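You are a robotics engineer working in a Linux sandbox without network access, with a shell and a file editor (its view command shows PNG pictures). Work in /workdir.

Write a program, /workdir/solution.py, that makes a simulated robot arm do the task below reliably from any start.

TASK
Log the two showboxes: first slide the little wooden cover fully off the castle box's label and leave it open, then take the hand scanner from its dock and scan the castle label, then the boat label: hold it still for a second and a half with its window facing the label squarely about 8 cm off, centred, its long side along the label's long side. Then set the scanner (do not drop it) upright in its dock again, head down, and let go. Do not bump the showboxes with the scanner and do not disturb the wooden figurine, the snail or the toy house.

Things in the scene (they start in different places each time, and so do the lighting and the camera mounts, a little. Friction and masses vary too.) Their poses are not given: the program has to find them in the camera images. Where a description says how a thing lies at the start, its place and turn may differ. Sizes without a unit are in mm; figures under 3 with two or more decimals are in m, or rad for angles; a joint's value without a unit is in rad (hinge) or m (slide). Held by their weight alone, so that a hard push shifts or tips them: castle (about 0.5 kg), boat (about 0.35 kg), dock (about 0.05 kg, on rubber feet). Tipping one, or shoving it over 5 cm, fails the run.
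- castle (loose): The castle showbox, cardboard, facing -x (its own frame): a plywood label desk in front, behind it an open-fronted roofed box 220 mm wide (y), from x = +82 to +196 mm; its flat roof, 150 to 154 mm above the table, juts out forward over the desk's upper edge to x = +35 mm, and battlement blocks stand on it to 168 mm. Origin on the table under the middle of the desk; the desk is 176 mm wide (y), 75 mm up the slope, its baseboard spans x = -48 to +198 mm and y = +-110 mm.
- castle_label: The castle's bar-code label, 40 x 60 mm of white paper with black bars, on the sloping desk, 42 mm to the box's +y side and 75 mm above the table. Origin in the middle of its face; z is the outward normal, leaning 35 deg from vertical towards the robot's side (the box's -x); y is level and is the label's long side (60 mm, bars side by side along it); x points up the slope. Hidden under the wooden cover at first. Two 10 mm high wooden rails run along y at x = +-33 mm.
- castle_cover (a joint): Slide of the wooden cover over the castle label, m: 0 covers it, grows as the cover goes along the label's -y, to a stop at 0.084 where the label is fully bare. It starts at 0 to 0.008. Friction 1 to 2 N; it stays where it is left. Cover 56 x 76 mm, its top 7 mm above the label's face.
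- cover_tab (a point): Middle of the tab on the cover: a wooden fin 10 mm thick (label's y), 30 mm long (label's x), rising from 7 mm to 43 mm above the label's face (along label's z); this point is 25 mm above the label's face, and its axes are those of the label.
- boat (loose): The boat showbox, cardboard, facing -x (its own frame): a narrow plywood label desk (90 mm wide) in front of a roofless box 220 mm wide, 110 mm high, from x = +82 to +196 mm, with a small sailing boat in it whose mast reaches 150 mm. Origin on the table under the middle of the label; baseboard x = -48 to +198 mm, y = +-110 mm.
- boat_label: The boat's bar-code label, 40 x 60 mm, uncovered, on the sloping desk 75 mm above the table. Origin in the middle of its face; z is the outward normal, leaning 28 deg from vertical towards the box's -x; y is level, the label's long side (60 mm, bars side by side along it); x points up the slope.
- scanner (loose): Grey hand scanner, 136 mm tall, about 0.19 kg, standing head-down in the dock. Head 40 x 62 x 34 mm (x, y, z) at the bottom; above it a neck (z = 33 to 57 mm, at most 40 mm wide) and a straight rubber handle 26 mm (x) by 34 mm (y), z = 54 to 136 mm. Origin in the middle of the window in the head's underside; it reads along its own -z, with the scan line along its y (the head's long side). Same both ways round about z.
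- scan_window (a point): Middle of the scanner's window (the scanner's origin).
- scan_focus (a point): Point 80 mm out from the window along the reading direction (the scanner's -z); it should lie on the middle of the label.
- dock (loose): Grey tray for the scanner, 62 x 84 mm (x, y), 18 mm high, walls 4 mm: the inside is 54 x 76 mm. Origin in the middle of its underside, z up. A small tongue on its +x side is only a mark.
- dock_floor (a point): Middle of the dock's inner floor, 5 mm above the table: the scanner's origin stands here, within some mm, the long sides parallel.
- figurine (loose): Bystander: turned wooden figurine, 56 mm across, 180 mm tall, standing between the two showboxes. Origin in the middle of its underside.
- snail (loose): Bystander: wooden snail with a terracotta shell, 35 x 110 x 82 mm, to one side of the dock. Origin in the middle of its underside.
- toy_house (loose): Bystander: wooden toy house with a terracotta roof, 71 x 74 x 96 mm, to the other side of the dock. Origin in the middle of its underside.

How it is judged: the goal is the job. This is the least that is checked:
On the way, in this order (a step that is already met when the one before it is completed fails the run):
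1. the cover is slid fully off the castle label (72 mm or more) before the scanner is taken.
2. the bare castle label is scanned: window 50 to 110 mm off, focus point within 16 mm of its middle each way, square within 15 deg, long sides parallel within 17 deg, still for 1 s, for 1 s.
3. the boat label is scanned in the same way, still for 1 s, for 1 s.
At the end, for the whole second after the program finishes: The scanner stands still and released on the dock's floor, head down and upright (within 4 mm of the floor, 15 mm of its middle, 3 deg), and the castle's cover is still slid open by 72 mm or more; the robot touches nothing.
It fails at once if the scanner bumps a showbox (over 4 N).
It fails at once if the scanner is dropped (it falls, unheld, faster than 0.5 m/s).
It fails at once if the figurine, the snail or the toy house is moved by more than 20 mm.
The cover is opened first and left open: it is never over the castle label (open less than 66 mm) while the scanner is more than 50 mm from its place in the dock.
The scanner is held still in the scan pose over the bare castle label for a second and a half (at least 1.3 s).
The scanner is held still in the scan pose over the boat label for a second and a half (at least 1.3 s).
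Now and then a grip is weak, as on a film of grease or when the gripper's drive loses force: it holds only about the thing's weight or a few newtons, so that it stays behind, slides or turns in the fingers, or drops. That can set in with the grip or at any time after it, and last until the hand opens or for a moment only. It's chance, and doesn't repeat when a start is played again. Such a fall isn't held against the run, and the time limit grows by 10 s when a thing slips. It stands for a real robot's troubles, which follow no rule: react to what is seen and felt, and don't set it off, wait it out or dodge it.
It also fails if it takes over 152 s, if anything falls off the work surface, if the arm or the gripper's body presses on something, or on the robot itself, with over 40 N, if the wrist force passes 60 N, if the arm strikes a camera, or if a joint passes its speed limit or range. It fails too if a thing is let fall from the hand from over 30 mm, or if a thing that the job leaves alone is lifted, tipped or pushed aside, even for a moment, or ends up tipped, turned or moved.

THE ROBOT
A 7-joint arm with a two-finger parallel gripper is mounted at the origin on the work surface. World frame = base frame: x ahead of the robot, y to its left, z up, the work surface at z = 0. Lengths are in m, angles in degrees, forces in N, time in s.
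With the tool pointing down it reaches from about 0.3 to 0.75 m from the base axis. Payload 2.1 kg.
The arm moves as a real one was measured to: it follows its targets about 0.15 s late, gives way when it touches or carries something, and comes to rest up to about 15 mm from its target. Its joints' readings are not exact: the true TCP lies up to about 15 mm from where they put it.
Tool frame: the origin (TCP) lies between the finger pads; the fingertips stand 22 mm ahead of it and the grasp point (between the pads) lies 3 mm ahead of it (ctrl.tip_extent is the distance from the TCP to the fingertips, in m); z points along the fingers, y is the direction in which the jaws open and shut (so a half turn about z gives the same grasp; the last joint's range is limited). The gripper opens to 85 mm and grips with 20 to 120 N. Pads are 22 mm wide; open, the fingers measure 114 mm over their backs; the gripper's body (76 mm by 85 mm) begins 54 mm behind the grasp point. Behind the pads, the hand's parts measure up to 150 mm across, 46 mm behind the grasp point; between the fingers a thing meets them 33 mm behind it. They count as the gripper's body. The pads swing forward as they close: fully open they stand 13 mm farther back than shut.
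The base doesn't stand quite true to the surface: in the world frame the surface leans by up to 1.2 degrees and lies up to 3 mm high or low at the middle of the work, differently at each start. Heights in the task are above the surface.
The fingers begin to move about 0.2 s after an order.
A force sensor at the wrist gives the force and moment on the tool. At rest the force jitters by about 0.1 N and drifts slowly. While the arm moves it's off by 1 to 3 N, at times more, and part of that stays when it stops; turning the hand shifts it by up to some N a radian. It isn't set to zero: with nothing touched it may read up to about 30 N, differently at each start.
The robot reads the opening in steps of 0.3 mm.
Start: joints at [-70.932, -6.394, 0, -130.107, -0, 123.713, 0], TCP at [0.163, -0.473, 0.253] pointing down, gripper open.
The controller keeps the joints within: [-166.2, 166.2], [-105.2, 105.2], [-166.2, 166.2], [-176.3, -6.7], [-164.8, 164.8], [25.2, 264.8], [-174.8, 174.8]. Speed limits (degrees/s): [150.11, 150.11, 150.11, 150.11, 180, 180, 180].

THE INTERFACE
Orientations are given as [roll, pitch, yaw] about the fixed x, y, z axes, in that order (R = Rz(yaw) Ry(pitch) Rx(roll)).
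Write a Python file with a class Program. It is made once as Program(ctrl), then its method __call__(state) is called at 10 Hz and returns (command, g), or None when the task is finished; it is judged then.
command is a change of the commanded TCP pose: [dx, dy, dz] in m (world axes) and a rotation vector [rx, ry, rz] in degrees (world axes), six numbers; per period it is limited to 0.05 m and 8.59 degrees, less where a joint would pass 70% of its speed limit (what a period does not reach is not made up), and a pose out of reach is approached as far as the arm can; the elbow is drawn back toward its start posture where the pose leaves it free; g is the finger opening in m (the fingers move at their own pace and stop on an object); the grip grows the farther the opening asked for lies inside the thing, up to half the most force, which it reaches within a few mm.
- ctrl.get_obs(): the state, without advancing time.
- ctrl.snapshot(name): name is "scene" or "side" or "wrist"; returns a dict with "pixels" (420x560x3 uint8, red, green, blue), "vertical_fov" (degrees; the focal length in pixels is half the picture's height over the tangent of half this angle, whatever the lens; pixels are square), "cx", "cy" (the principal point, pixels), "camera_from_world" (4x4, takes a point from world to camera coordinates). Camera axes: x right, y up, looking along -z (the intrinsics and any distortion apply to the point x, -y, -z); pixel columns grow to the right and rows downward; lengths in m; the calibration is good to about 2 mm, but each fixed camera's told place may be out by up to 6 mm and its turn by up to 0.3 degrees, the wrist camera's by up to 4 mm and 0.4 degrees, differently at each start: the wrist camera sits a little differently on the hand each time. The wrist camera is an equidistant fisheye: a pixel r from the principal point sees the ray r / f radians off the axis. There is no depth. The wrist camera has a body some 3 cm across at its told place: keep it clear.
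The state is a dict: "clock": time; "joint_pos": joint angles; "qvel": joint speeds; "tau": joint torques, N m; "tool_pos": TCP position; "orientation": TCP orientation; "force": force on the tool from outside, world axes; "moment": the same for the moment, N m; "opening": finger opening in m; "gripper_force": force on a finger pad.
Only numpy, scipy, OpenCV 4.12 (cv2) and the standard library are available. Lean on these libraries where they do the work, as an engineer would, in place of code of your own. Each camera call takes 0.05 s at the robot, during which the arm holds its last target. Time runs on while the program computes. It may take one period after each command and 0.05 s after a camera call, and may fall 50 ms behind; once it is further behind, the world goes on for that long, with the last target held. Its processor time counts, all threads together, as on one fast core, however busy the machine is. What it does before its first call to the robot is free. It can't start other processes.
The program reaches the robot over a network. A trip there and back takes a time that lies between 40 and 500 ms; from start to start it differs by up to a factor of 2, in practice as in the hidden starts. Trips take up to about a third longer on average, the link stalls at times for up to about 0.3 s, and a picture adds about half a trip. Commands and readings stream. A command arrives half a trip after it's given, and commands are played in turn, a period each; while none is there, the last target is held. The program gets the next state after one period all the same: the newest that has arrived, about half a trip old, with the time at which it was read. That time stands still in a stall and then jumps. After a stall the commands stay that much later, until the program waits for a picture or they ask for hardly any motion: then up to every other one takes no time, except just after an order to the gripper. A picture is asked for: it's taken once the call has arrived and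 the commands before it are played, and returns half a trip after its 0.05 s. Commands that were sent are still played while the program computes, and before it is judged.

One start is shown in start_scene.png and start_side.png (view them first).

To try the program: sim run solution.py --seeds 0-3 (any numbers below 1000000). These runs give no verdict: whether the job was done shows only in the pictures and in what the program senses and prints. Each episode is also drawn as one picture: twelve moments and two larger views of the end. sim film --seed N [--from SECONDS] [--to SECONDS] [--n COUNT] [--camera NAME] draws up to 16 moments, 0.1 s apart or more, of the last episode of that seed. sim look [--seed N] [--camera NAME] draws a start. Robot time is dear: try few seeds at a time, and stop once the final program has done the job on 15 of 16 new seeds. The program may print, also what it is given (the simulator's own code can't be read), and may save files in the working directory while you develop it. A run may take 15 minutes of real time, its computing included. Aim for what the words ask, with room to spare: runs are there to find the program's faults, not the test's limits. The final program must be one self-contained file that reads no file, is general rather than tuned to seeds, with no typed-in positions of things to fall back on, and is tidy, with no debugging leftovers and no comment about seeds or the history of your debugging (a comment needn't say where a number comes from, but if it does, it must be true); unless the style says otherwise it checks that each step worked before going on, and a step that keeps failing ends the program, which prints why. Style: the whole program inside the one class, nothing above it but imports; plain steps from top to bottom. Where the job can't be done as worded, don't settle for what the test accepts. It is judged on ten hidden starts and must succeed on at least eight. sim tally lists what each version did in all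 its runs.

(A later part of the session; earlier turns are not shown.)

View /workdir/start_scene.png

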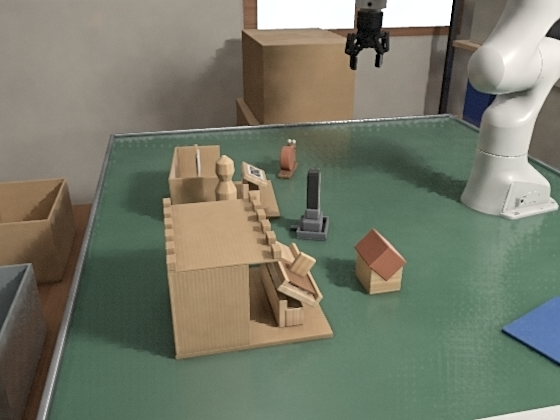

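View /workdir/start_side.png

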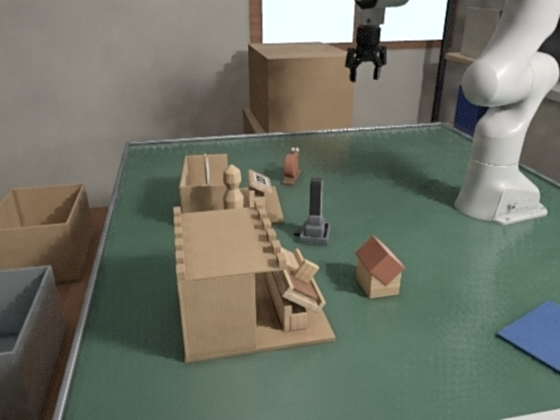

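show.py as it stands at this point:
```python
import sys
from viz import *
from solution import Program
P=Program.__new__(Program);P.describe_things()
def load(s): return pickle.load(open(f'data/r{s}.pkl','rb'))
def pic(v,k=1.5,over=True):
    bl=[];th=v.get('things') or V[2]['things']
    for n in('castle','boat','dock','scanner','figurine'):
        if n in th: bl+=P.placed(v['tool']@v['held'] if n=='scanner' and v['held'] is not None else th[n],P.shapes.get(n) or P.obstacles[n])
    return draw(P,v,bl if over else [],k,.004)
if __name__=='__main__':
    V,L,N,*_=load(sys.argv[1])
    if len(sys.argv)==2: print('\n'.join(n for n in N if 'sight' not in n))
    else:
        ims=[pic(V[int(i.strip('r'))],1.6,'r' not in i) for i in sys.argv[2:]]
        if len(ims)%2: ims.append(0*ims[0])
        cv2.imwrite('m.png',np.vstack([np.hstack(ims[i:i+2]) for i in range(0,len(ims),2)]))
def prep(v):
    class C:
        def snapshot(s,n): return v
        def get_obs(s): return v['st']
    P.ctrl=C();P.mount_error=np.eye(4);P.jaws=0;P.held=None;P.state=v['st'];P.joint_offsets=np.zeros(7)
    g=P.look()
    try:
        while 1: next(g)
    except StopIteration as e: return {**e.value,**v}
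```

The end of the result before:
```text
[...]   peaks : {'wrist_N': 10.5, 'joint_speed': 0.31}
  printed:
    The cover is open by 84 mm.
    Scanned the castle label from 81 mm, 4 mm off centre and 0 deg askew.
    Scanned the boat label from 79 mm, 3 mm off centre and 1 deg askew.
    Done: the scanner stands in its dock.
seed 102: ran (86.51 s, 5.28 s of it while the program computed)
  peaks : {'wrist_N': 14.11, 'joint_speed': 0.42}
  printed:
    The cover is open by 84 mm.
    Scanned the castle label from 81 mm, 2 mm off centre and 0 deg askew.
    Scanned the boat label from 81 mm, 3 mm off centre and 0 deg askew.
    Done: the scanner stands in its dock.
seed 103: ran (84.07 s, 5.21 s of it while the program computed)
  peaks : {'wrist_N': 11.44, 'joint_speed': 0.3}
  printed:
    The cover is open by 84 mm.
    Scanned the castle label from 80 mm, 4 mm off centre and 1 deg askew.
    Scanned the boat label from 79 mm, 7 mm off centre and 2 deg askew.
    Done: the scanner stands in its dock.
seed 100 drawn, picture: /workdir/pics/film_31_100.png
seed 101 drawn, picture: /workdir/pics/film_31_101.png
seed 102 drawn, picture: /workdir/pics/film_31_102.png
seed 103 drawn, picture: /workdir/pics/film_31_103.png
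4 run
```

```bash
cd /workdir; cat > chk.py <<'E'
import cv2,numpy as np,sys,glob,os
R=[]
for s in sys.argv[1:]:
    im=cv2.imread(max(glob.glob(f'pics/film_*_{s}.png'),key=os.path.getmtime))
    z=lambda a:cv2.resize(a[50:215,20:250],(460,330),interpolation=cv2.INTER_CUBIC)
    a,b=z(im[:225,:300]),z(im[450:675,900:1200])
    R.append(cv2.putText(np.hstack([a,b,cv2.convertScaleAbs(cv2.absdiff(a,b),alpha=3),im[695:1025,90:510]]),s,(5,25),0,.9,(0,255,255),2))
cv2.imwrite('m.png',np.vstack(R))
E
python3 chk.py 100 101 102 103
```

View /workdir/m.png

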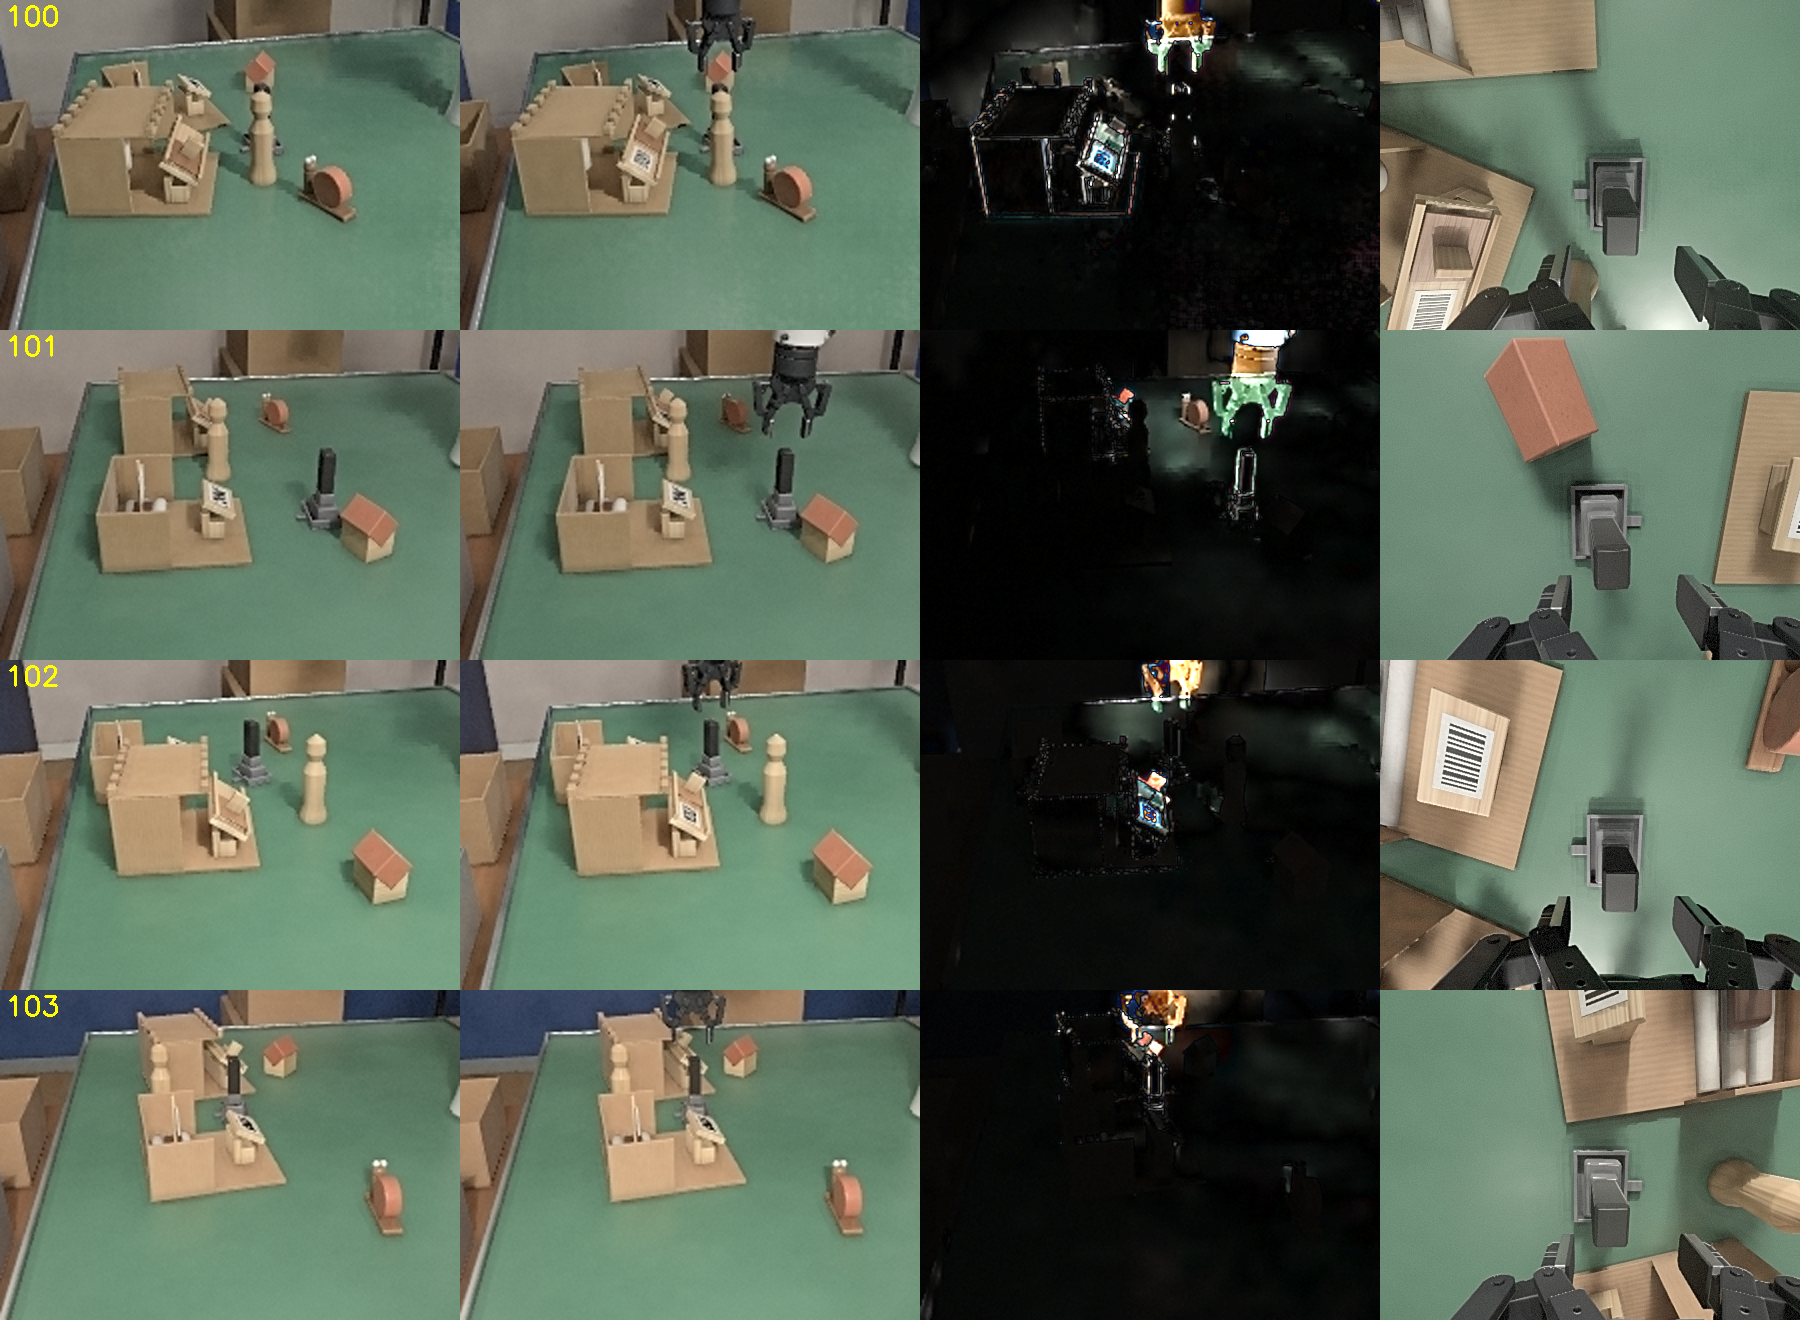

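```bash
cd /workdir; sim run solution.py --seeds 104-109 | sed 's/(forces smoothed[^)]*)//' | grep -vE "drawn|printed"; python3 chk.py 104 105 106 107 108 109
```

View /workdir/m.png

```text
seed 104: ran (81.18 s, 4.93 s of it while the program computed)
  peaks : {'wrist_N': 13.71, 'joint_speed': 0.48}
    The cover is open by 84 mm.
    Scanned the castle label from 79 mm, 3 mm off centre and 0 deg askew.
    Scanned the boat label from 81 mm, 2 mm off centre and 1 deg askew.
    Done: the scanner stands in its dock.
seed 105: ran (72.55 s, 4.96 s of it while the program computed)
  peaks : {'wrist_N': 14.1, 'joint_speed': 0.43}
    The cover is open by 84 mm.
    Scanned the castle label from 81 mm, 7 mm off centre and 1 deg askew.
    Scanned the boat label from 81 mm, 4 mm off centre and 1 deg askew.
    Done: the scanner stands in its dock.
seed 106: ran (79.78 s, 5.16 s of it while the program computed)
  peaks : {'wrist_N': 10.42, 'joint_speed': 0.41}
    The cover is open by 83 mm.
    Scanned the castle label from 81 mm, 4 mm off centre and 1 deg askew.
    Scanned the boat label from 80 mm, 5 mm off centre and 1 deg askew.
    Done: the scanner stands in its dock.
seed 107: ran (85.34 s, 5.65 s of it while the program computed)
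  peaks : {'wrist_N': 14.44, 'joint_speed': 0.44}
    The cover is open by 84 mm.
    Scanned the castle label from 79 mm, 5 mm off centre and 1 deg askew.
    Scanned the boat label from 81 mm, 1 mm off centre and 1 deg askew.
    Done: the scanner stands in its dock.
seed 108: ran (92.96 s, 7.55 s of it while the program computed)
  peaks : {'wrist_N': 15.89, 'joint_speed': 0.43}
    The cover is open by 84 mm.
    Scanned the castle label from 80 mm, 6 mm off centre and 1 deg askew.
    Scanned the boat label from 81 mm, 2 mm off centre and 1 deg askew.
    Looking for the scanner: it does not stand in its dock
    Done: the scanner stands in its dock.
seed 109: ran (85.38 s, 5.33 s of it while the program computed)
  peaks : {'wrist_N': 14.93, 'joint_speed': 0.32}
    The cover is open by 82 mm.
    Scanned the castle label from 80 mm, 4 mm off centre and 2 deg askew.
    Scanned the boat label from 83 mm, 0 mm off centre and 0 deg askew.
    Done: the scanner stands in its dock.
6 run
```

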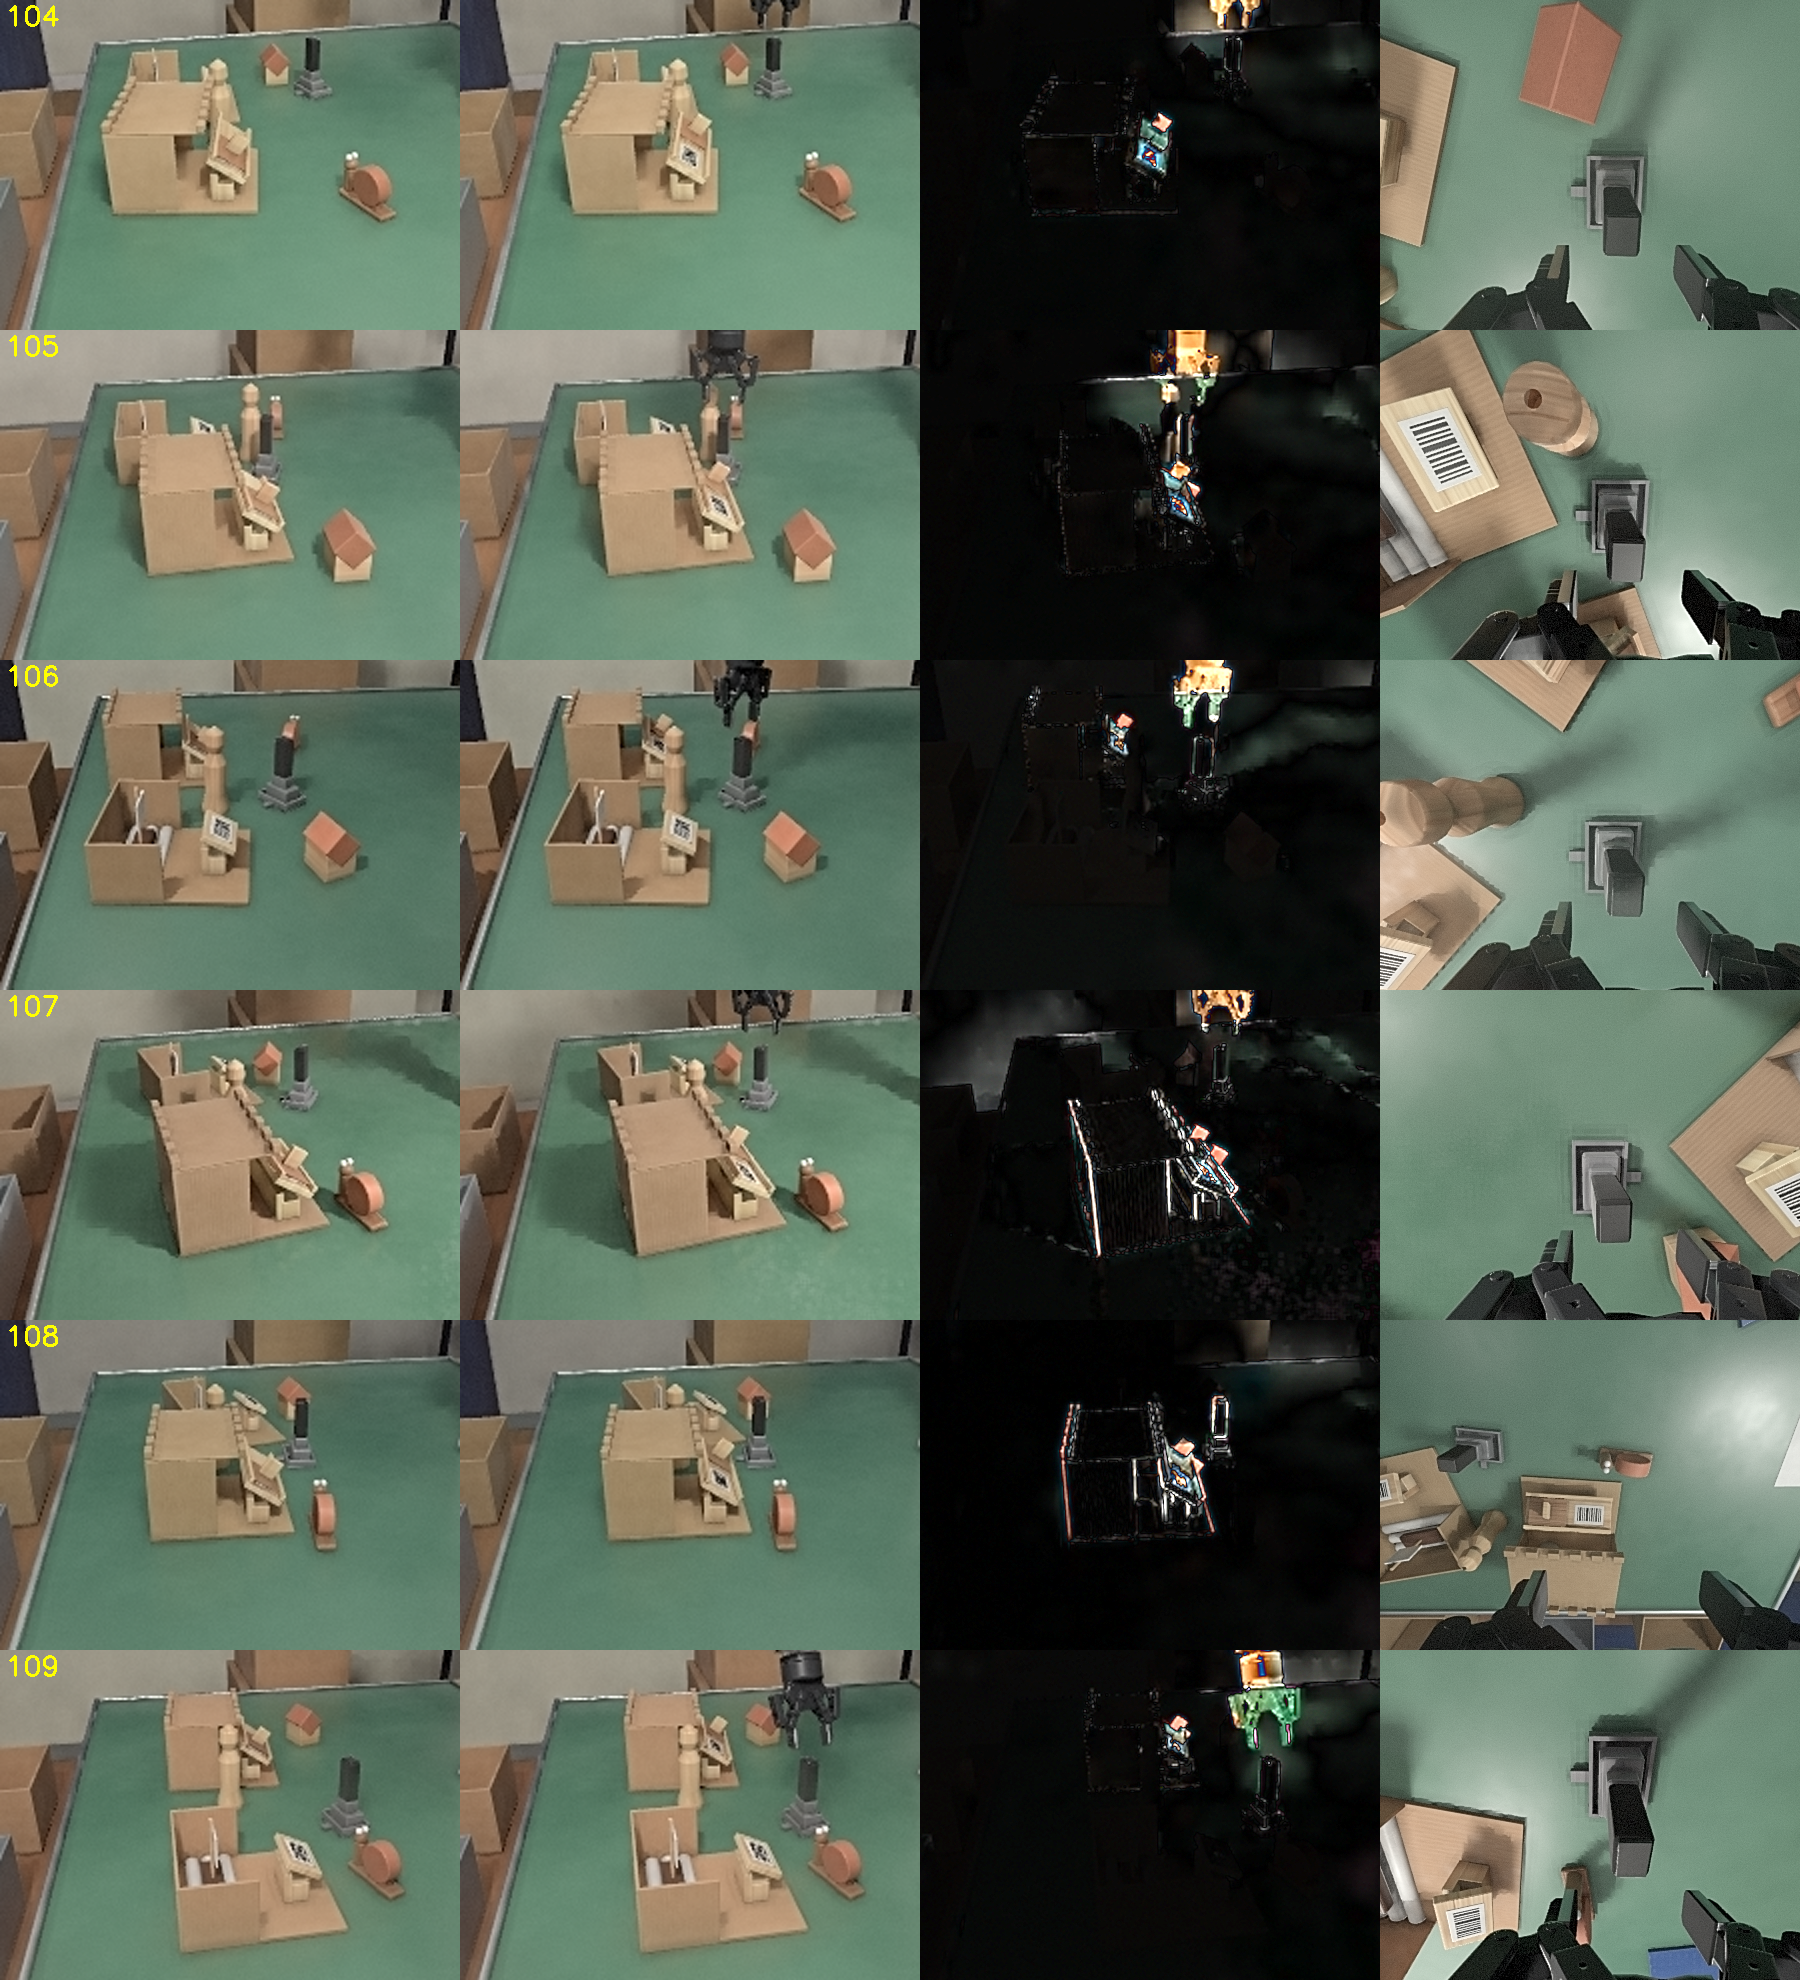

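```bash
cd /workdir; a=$(sim film --seed 108 --from 70 --to 81.5 --n 12 --camera wrist | awk '{print $2}'); b=$(sim film --seed 105 --from 48 --to 62 --n 12 --camera side| awk '{print $2}'); cp $a a.png; cp $b b.png
```

View /workdir/a.png

View /workdir/b.png

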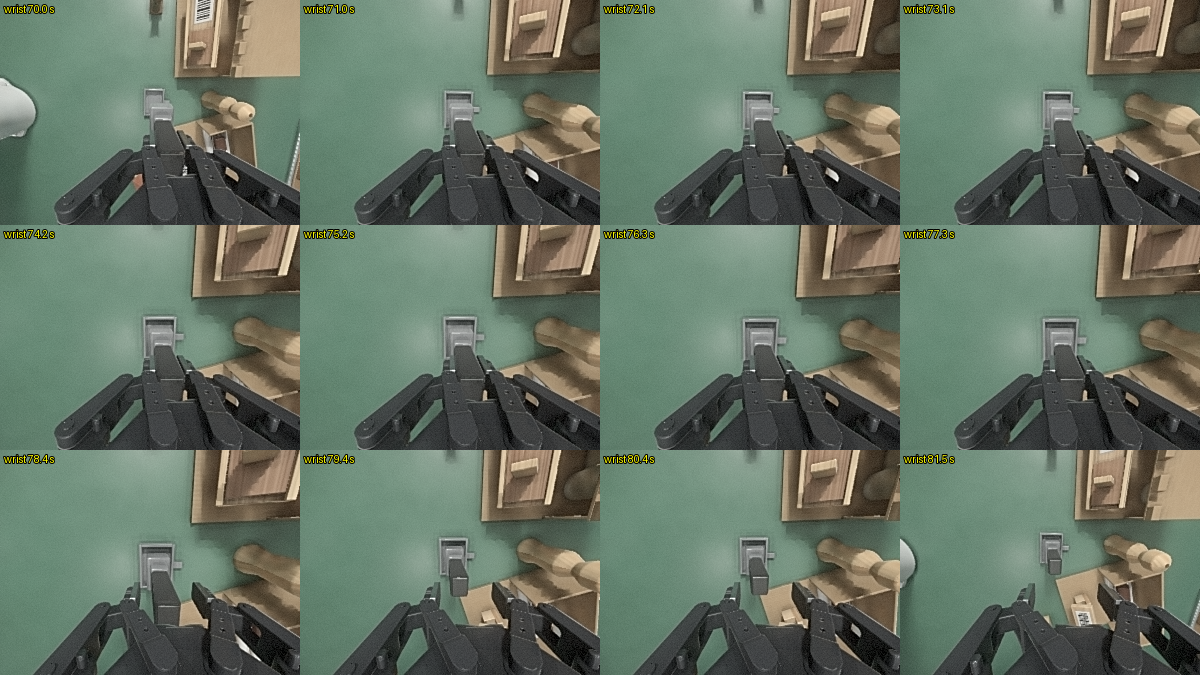

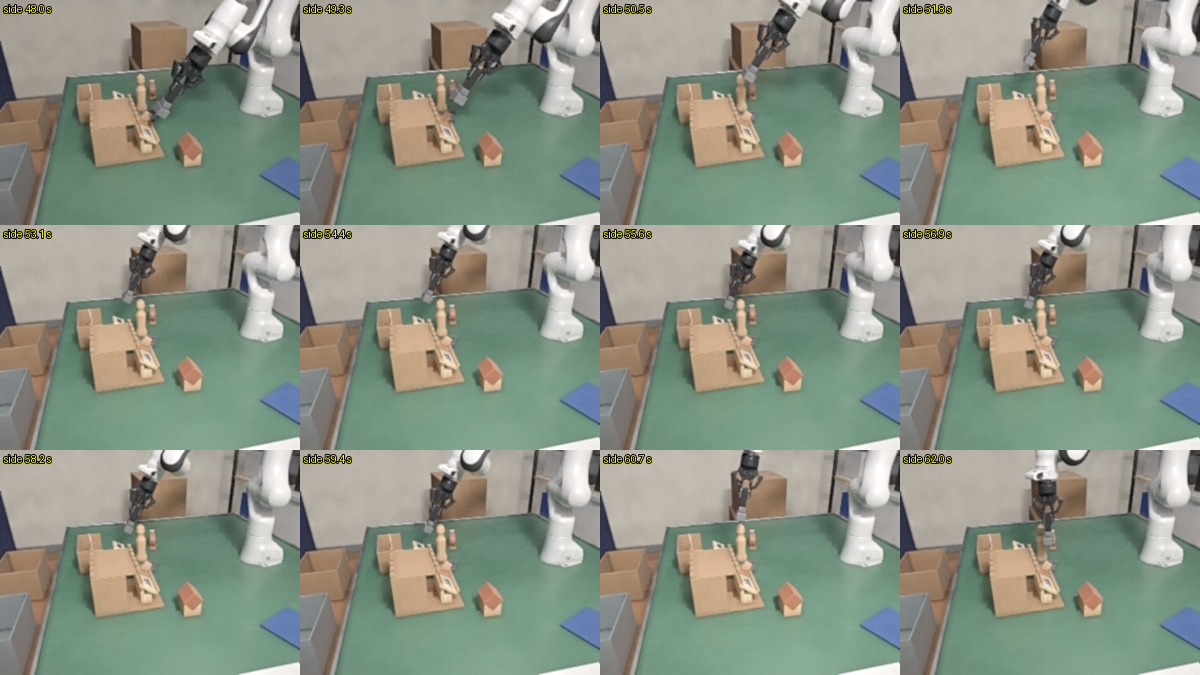

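```bash
cd /workdir; sim run solution.py --seeds 110-115 | sed 's/(forces smoothed[^)]*)//' | grep -vE "drawn|printed"; python3 chk.py 110 111 112 113 114 115
```

View /workdir/m.png

```text
seed 110: ran (76.03 s, 4.97 s of it while the program computed)
  peaks : {'wrist_N': 11.24, 'joint_speed': 0.33}
    The cover is open by 84 mm.
    Scanned the castle label from 81 mm, 2 mm off centre and 1 deg askew.
    Scanned the boat label from 81 mm, 4 mm off centre and 1 deg askew.
    Done: the scanner stands in its dock.
seed 111: ran (84.49 s, 5.67 s of it while the program computed)
  peaks : {'wrist_N': 13.09, 'joint_speed': 0.44}
    The cover is open by 84 mm.
    Scanned the castle label from 80 mm, 4 mm off centre and 1 deg askew.
    Scanned the boat label from 81 mm, 1 mm off centre and 1 deg askew.
    Done: the scanner stands in its dock.
seed 112: ran (86.49 s, 5.33 s of it while the program computed)
  peaks : {'wrist_N': 13.64, 'joint_speed': 0.49}
    The cover is open by 81 mm.
    Scanned the castle label from 79 mm, 1 mm off centre and 1 deg askew.
    Scanned the boat label from 80 mm, 1 mm off centre and 0 deg askew.
    Done: the scanner stands in its dock.
seed 113: ran (75.93 s, 4.86 s of it while the program computed)
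  peaks : {'wrist_N': 11.31, 'joint_speed': 0.43}
    The cover is open by 81 mm.
    Scanned the castle label from 84 mm, 3 mm off centre and 0 deg askew.
    Scanned the boat label from 81 mm, 2 mm off centre and 1 deg askew.
    Done: the scanner stands in its dock.
seed 114: ran (88.33 s, 5.41 s of it while the program computed)
  peaks : {'wrist_N': 10.4, 'joint_speed': 0.24}
    The cover is open by 84 mm.
    Scanned the castle label from 81 mm, 1 mm off centre and 1 deg askew.
    Scanned the boat label from 79 mm, 2 mm off centre and 1 deg askew.
    Done: the scanner stands in its dock.
seed 115: ran (86.46 s, 5.47 s of it while the program computed)
  peaks : {'wrist_N': 11.98, 'joint_speed': 0.25}
    The cover is open by 84 mm.
    Scanned the castle label from 80 mm, 1 mm off centre and 0 deg askew.
    Scanned the boat label from 80 mm, 2 mm off centre and 0 deg askew.
    Done: the scanner stands in its dock.
6 run
```

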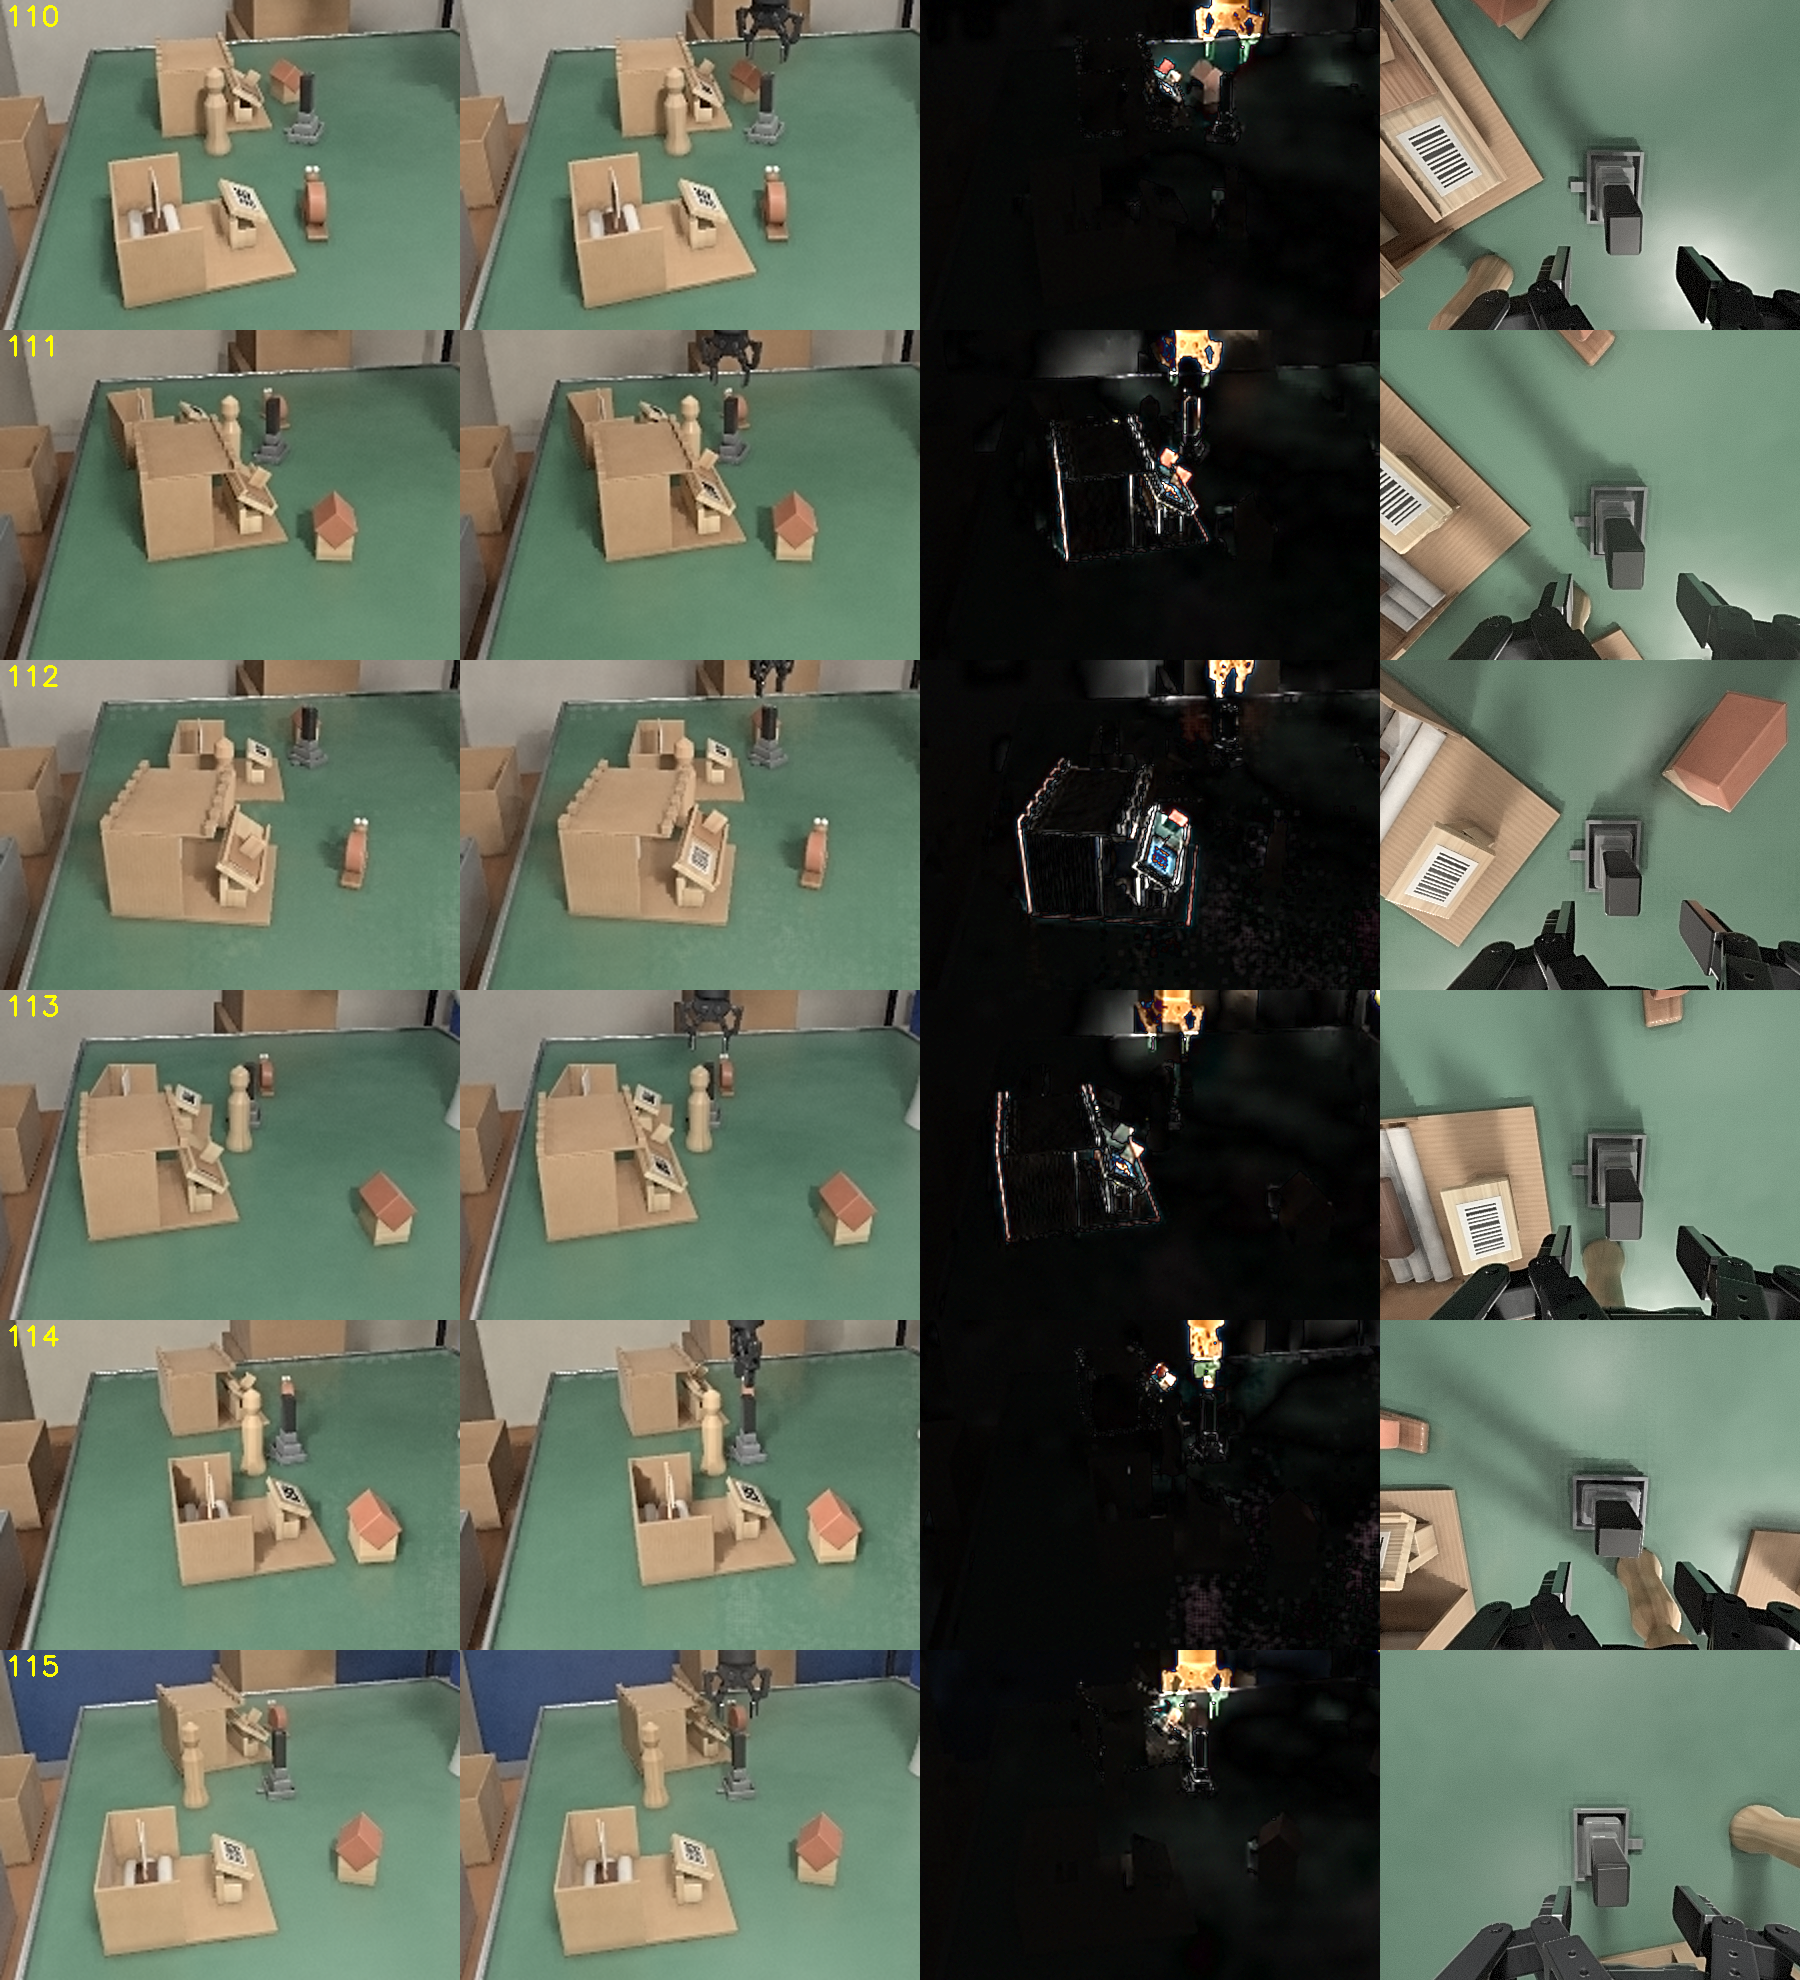

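```bash
cd /workdir; md5sum solution.py; grep -nE "note\(|pickle|open\(|seed" solution.py; python3 - <<'E'
from show import *
V,L,N,dq,tab=load('5bad');P.start_joints=L[0][0]['joint_pos'];P.table=tab;P.things=dict(V[-1]['things'])
P.grasp=lambda *g:iter([print('re-lay plan',fmt(g[0]),g[1])]);list(P.lay_scanner_clear())
E
sim tally | cut -c1-220; mkdir -p dev; mv *.txt *.sh t*.py ex*.py ed.py gf.py chk.py per.py viz.py show.py v1.py work.py dev.py m.png a.png b.png data dev/; ls
```

```text
30265d70a66651e3c30eb532517db7c4  solution.py
re-lay plan [-14.5   0.   11.2   0.  -65.  180. ] 0.085
versions 1-3: 9 runs
version 4, dev.py: 1 runs, on seeds 6; peak wrist force 3 N, highest fall 6 mm, largest shift of a thing to be left alone 266 mm
version 5, dev.py: 1 runs, on seeds 6; peak wrist force 4 N, highest fall 1 mm, largest shift of a thing to be left alone 0 mm
version 6, dev.py: 2 runs, on seeds 5-6; peak wrist force 16 N, highest fall 0 mm, largest shift of a thing to be left alone 0 mm
version 7, dev.py: 4 runs, on seeds 0-3; peak wrist force 15 N, highest fall 0 mm, largest shift of a thing to be left alone 0 mm
version 8, dev.py: 2 runs, on seeds 7-8; peak wrist force 39 N, highest fall 189 mm, largest shift of a thing to be left alone 2 mm
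version 9, dev.py: 2 runs, on seeds 7-8; peak wrist force 12 N, highest fall 163 mm, largest shift of a thing to be left alone 0 mm
version 10, dev.py: 1 runs, on seeds 4; peak wrist force 13 N, highest fall 0 mm, largest shift of a thing to be left alone 0 mm
version 11, dev.py: 1 runs, on seeds 5; peak wrist force 14 N, highest fall 0 mm, largest shift of a thing to be left alone 8 mm
version 12, dev.py: 1 runs, on seeds 5; peak wrist force 12 N, highest fall 0 mm, largest shift of a thing to be left alone 0 mm
version 13, dev.py: 1 runs, on seeds 9; peak wrist force 9 N, highest fall 0 mm, largest shift of a thing to be left alone 0 mm
version 14, dev.py: 2 runs, on seeds 10-11; peak wrist force 14 N, highest fall 155 mm, largest shift of a thing to be left alone 0 mm
version 15, solution.py as it stands: 16 runs, on seeds 100-115; peak wrist force 16 N, highest fall 0 mm, largest shift of a thing to be left alone 0 mm
dev
pics
solution.py
start_scene.png
start_side.png
```

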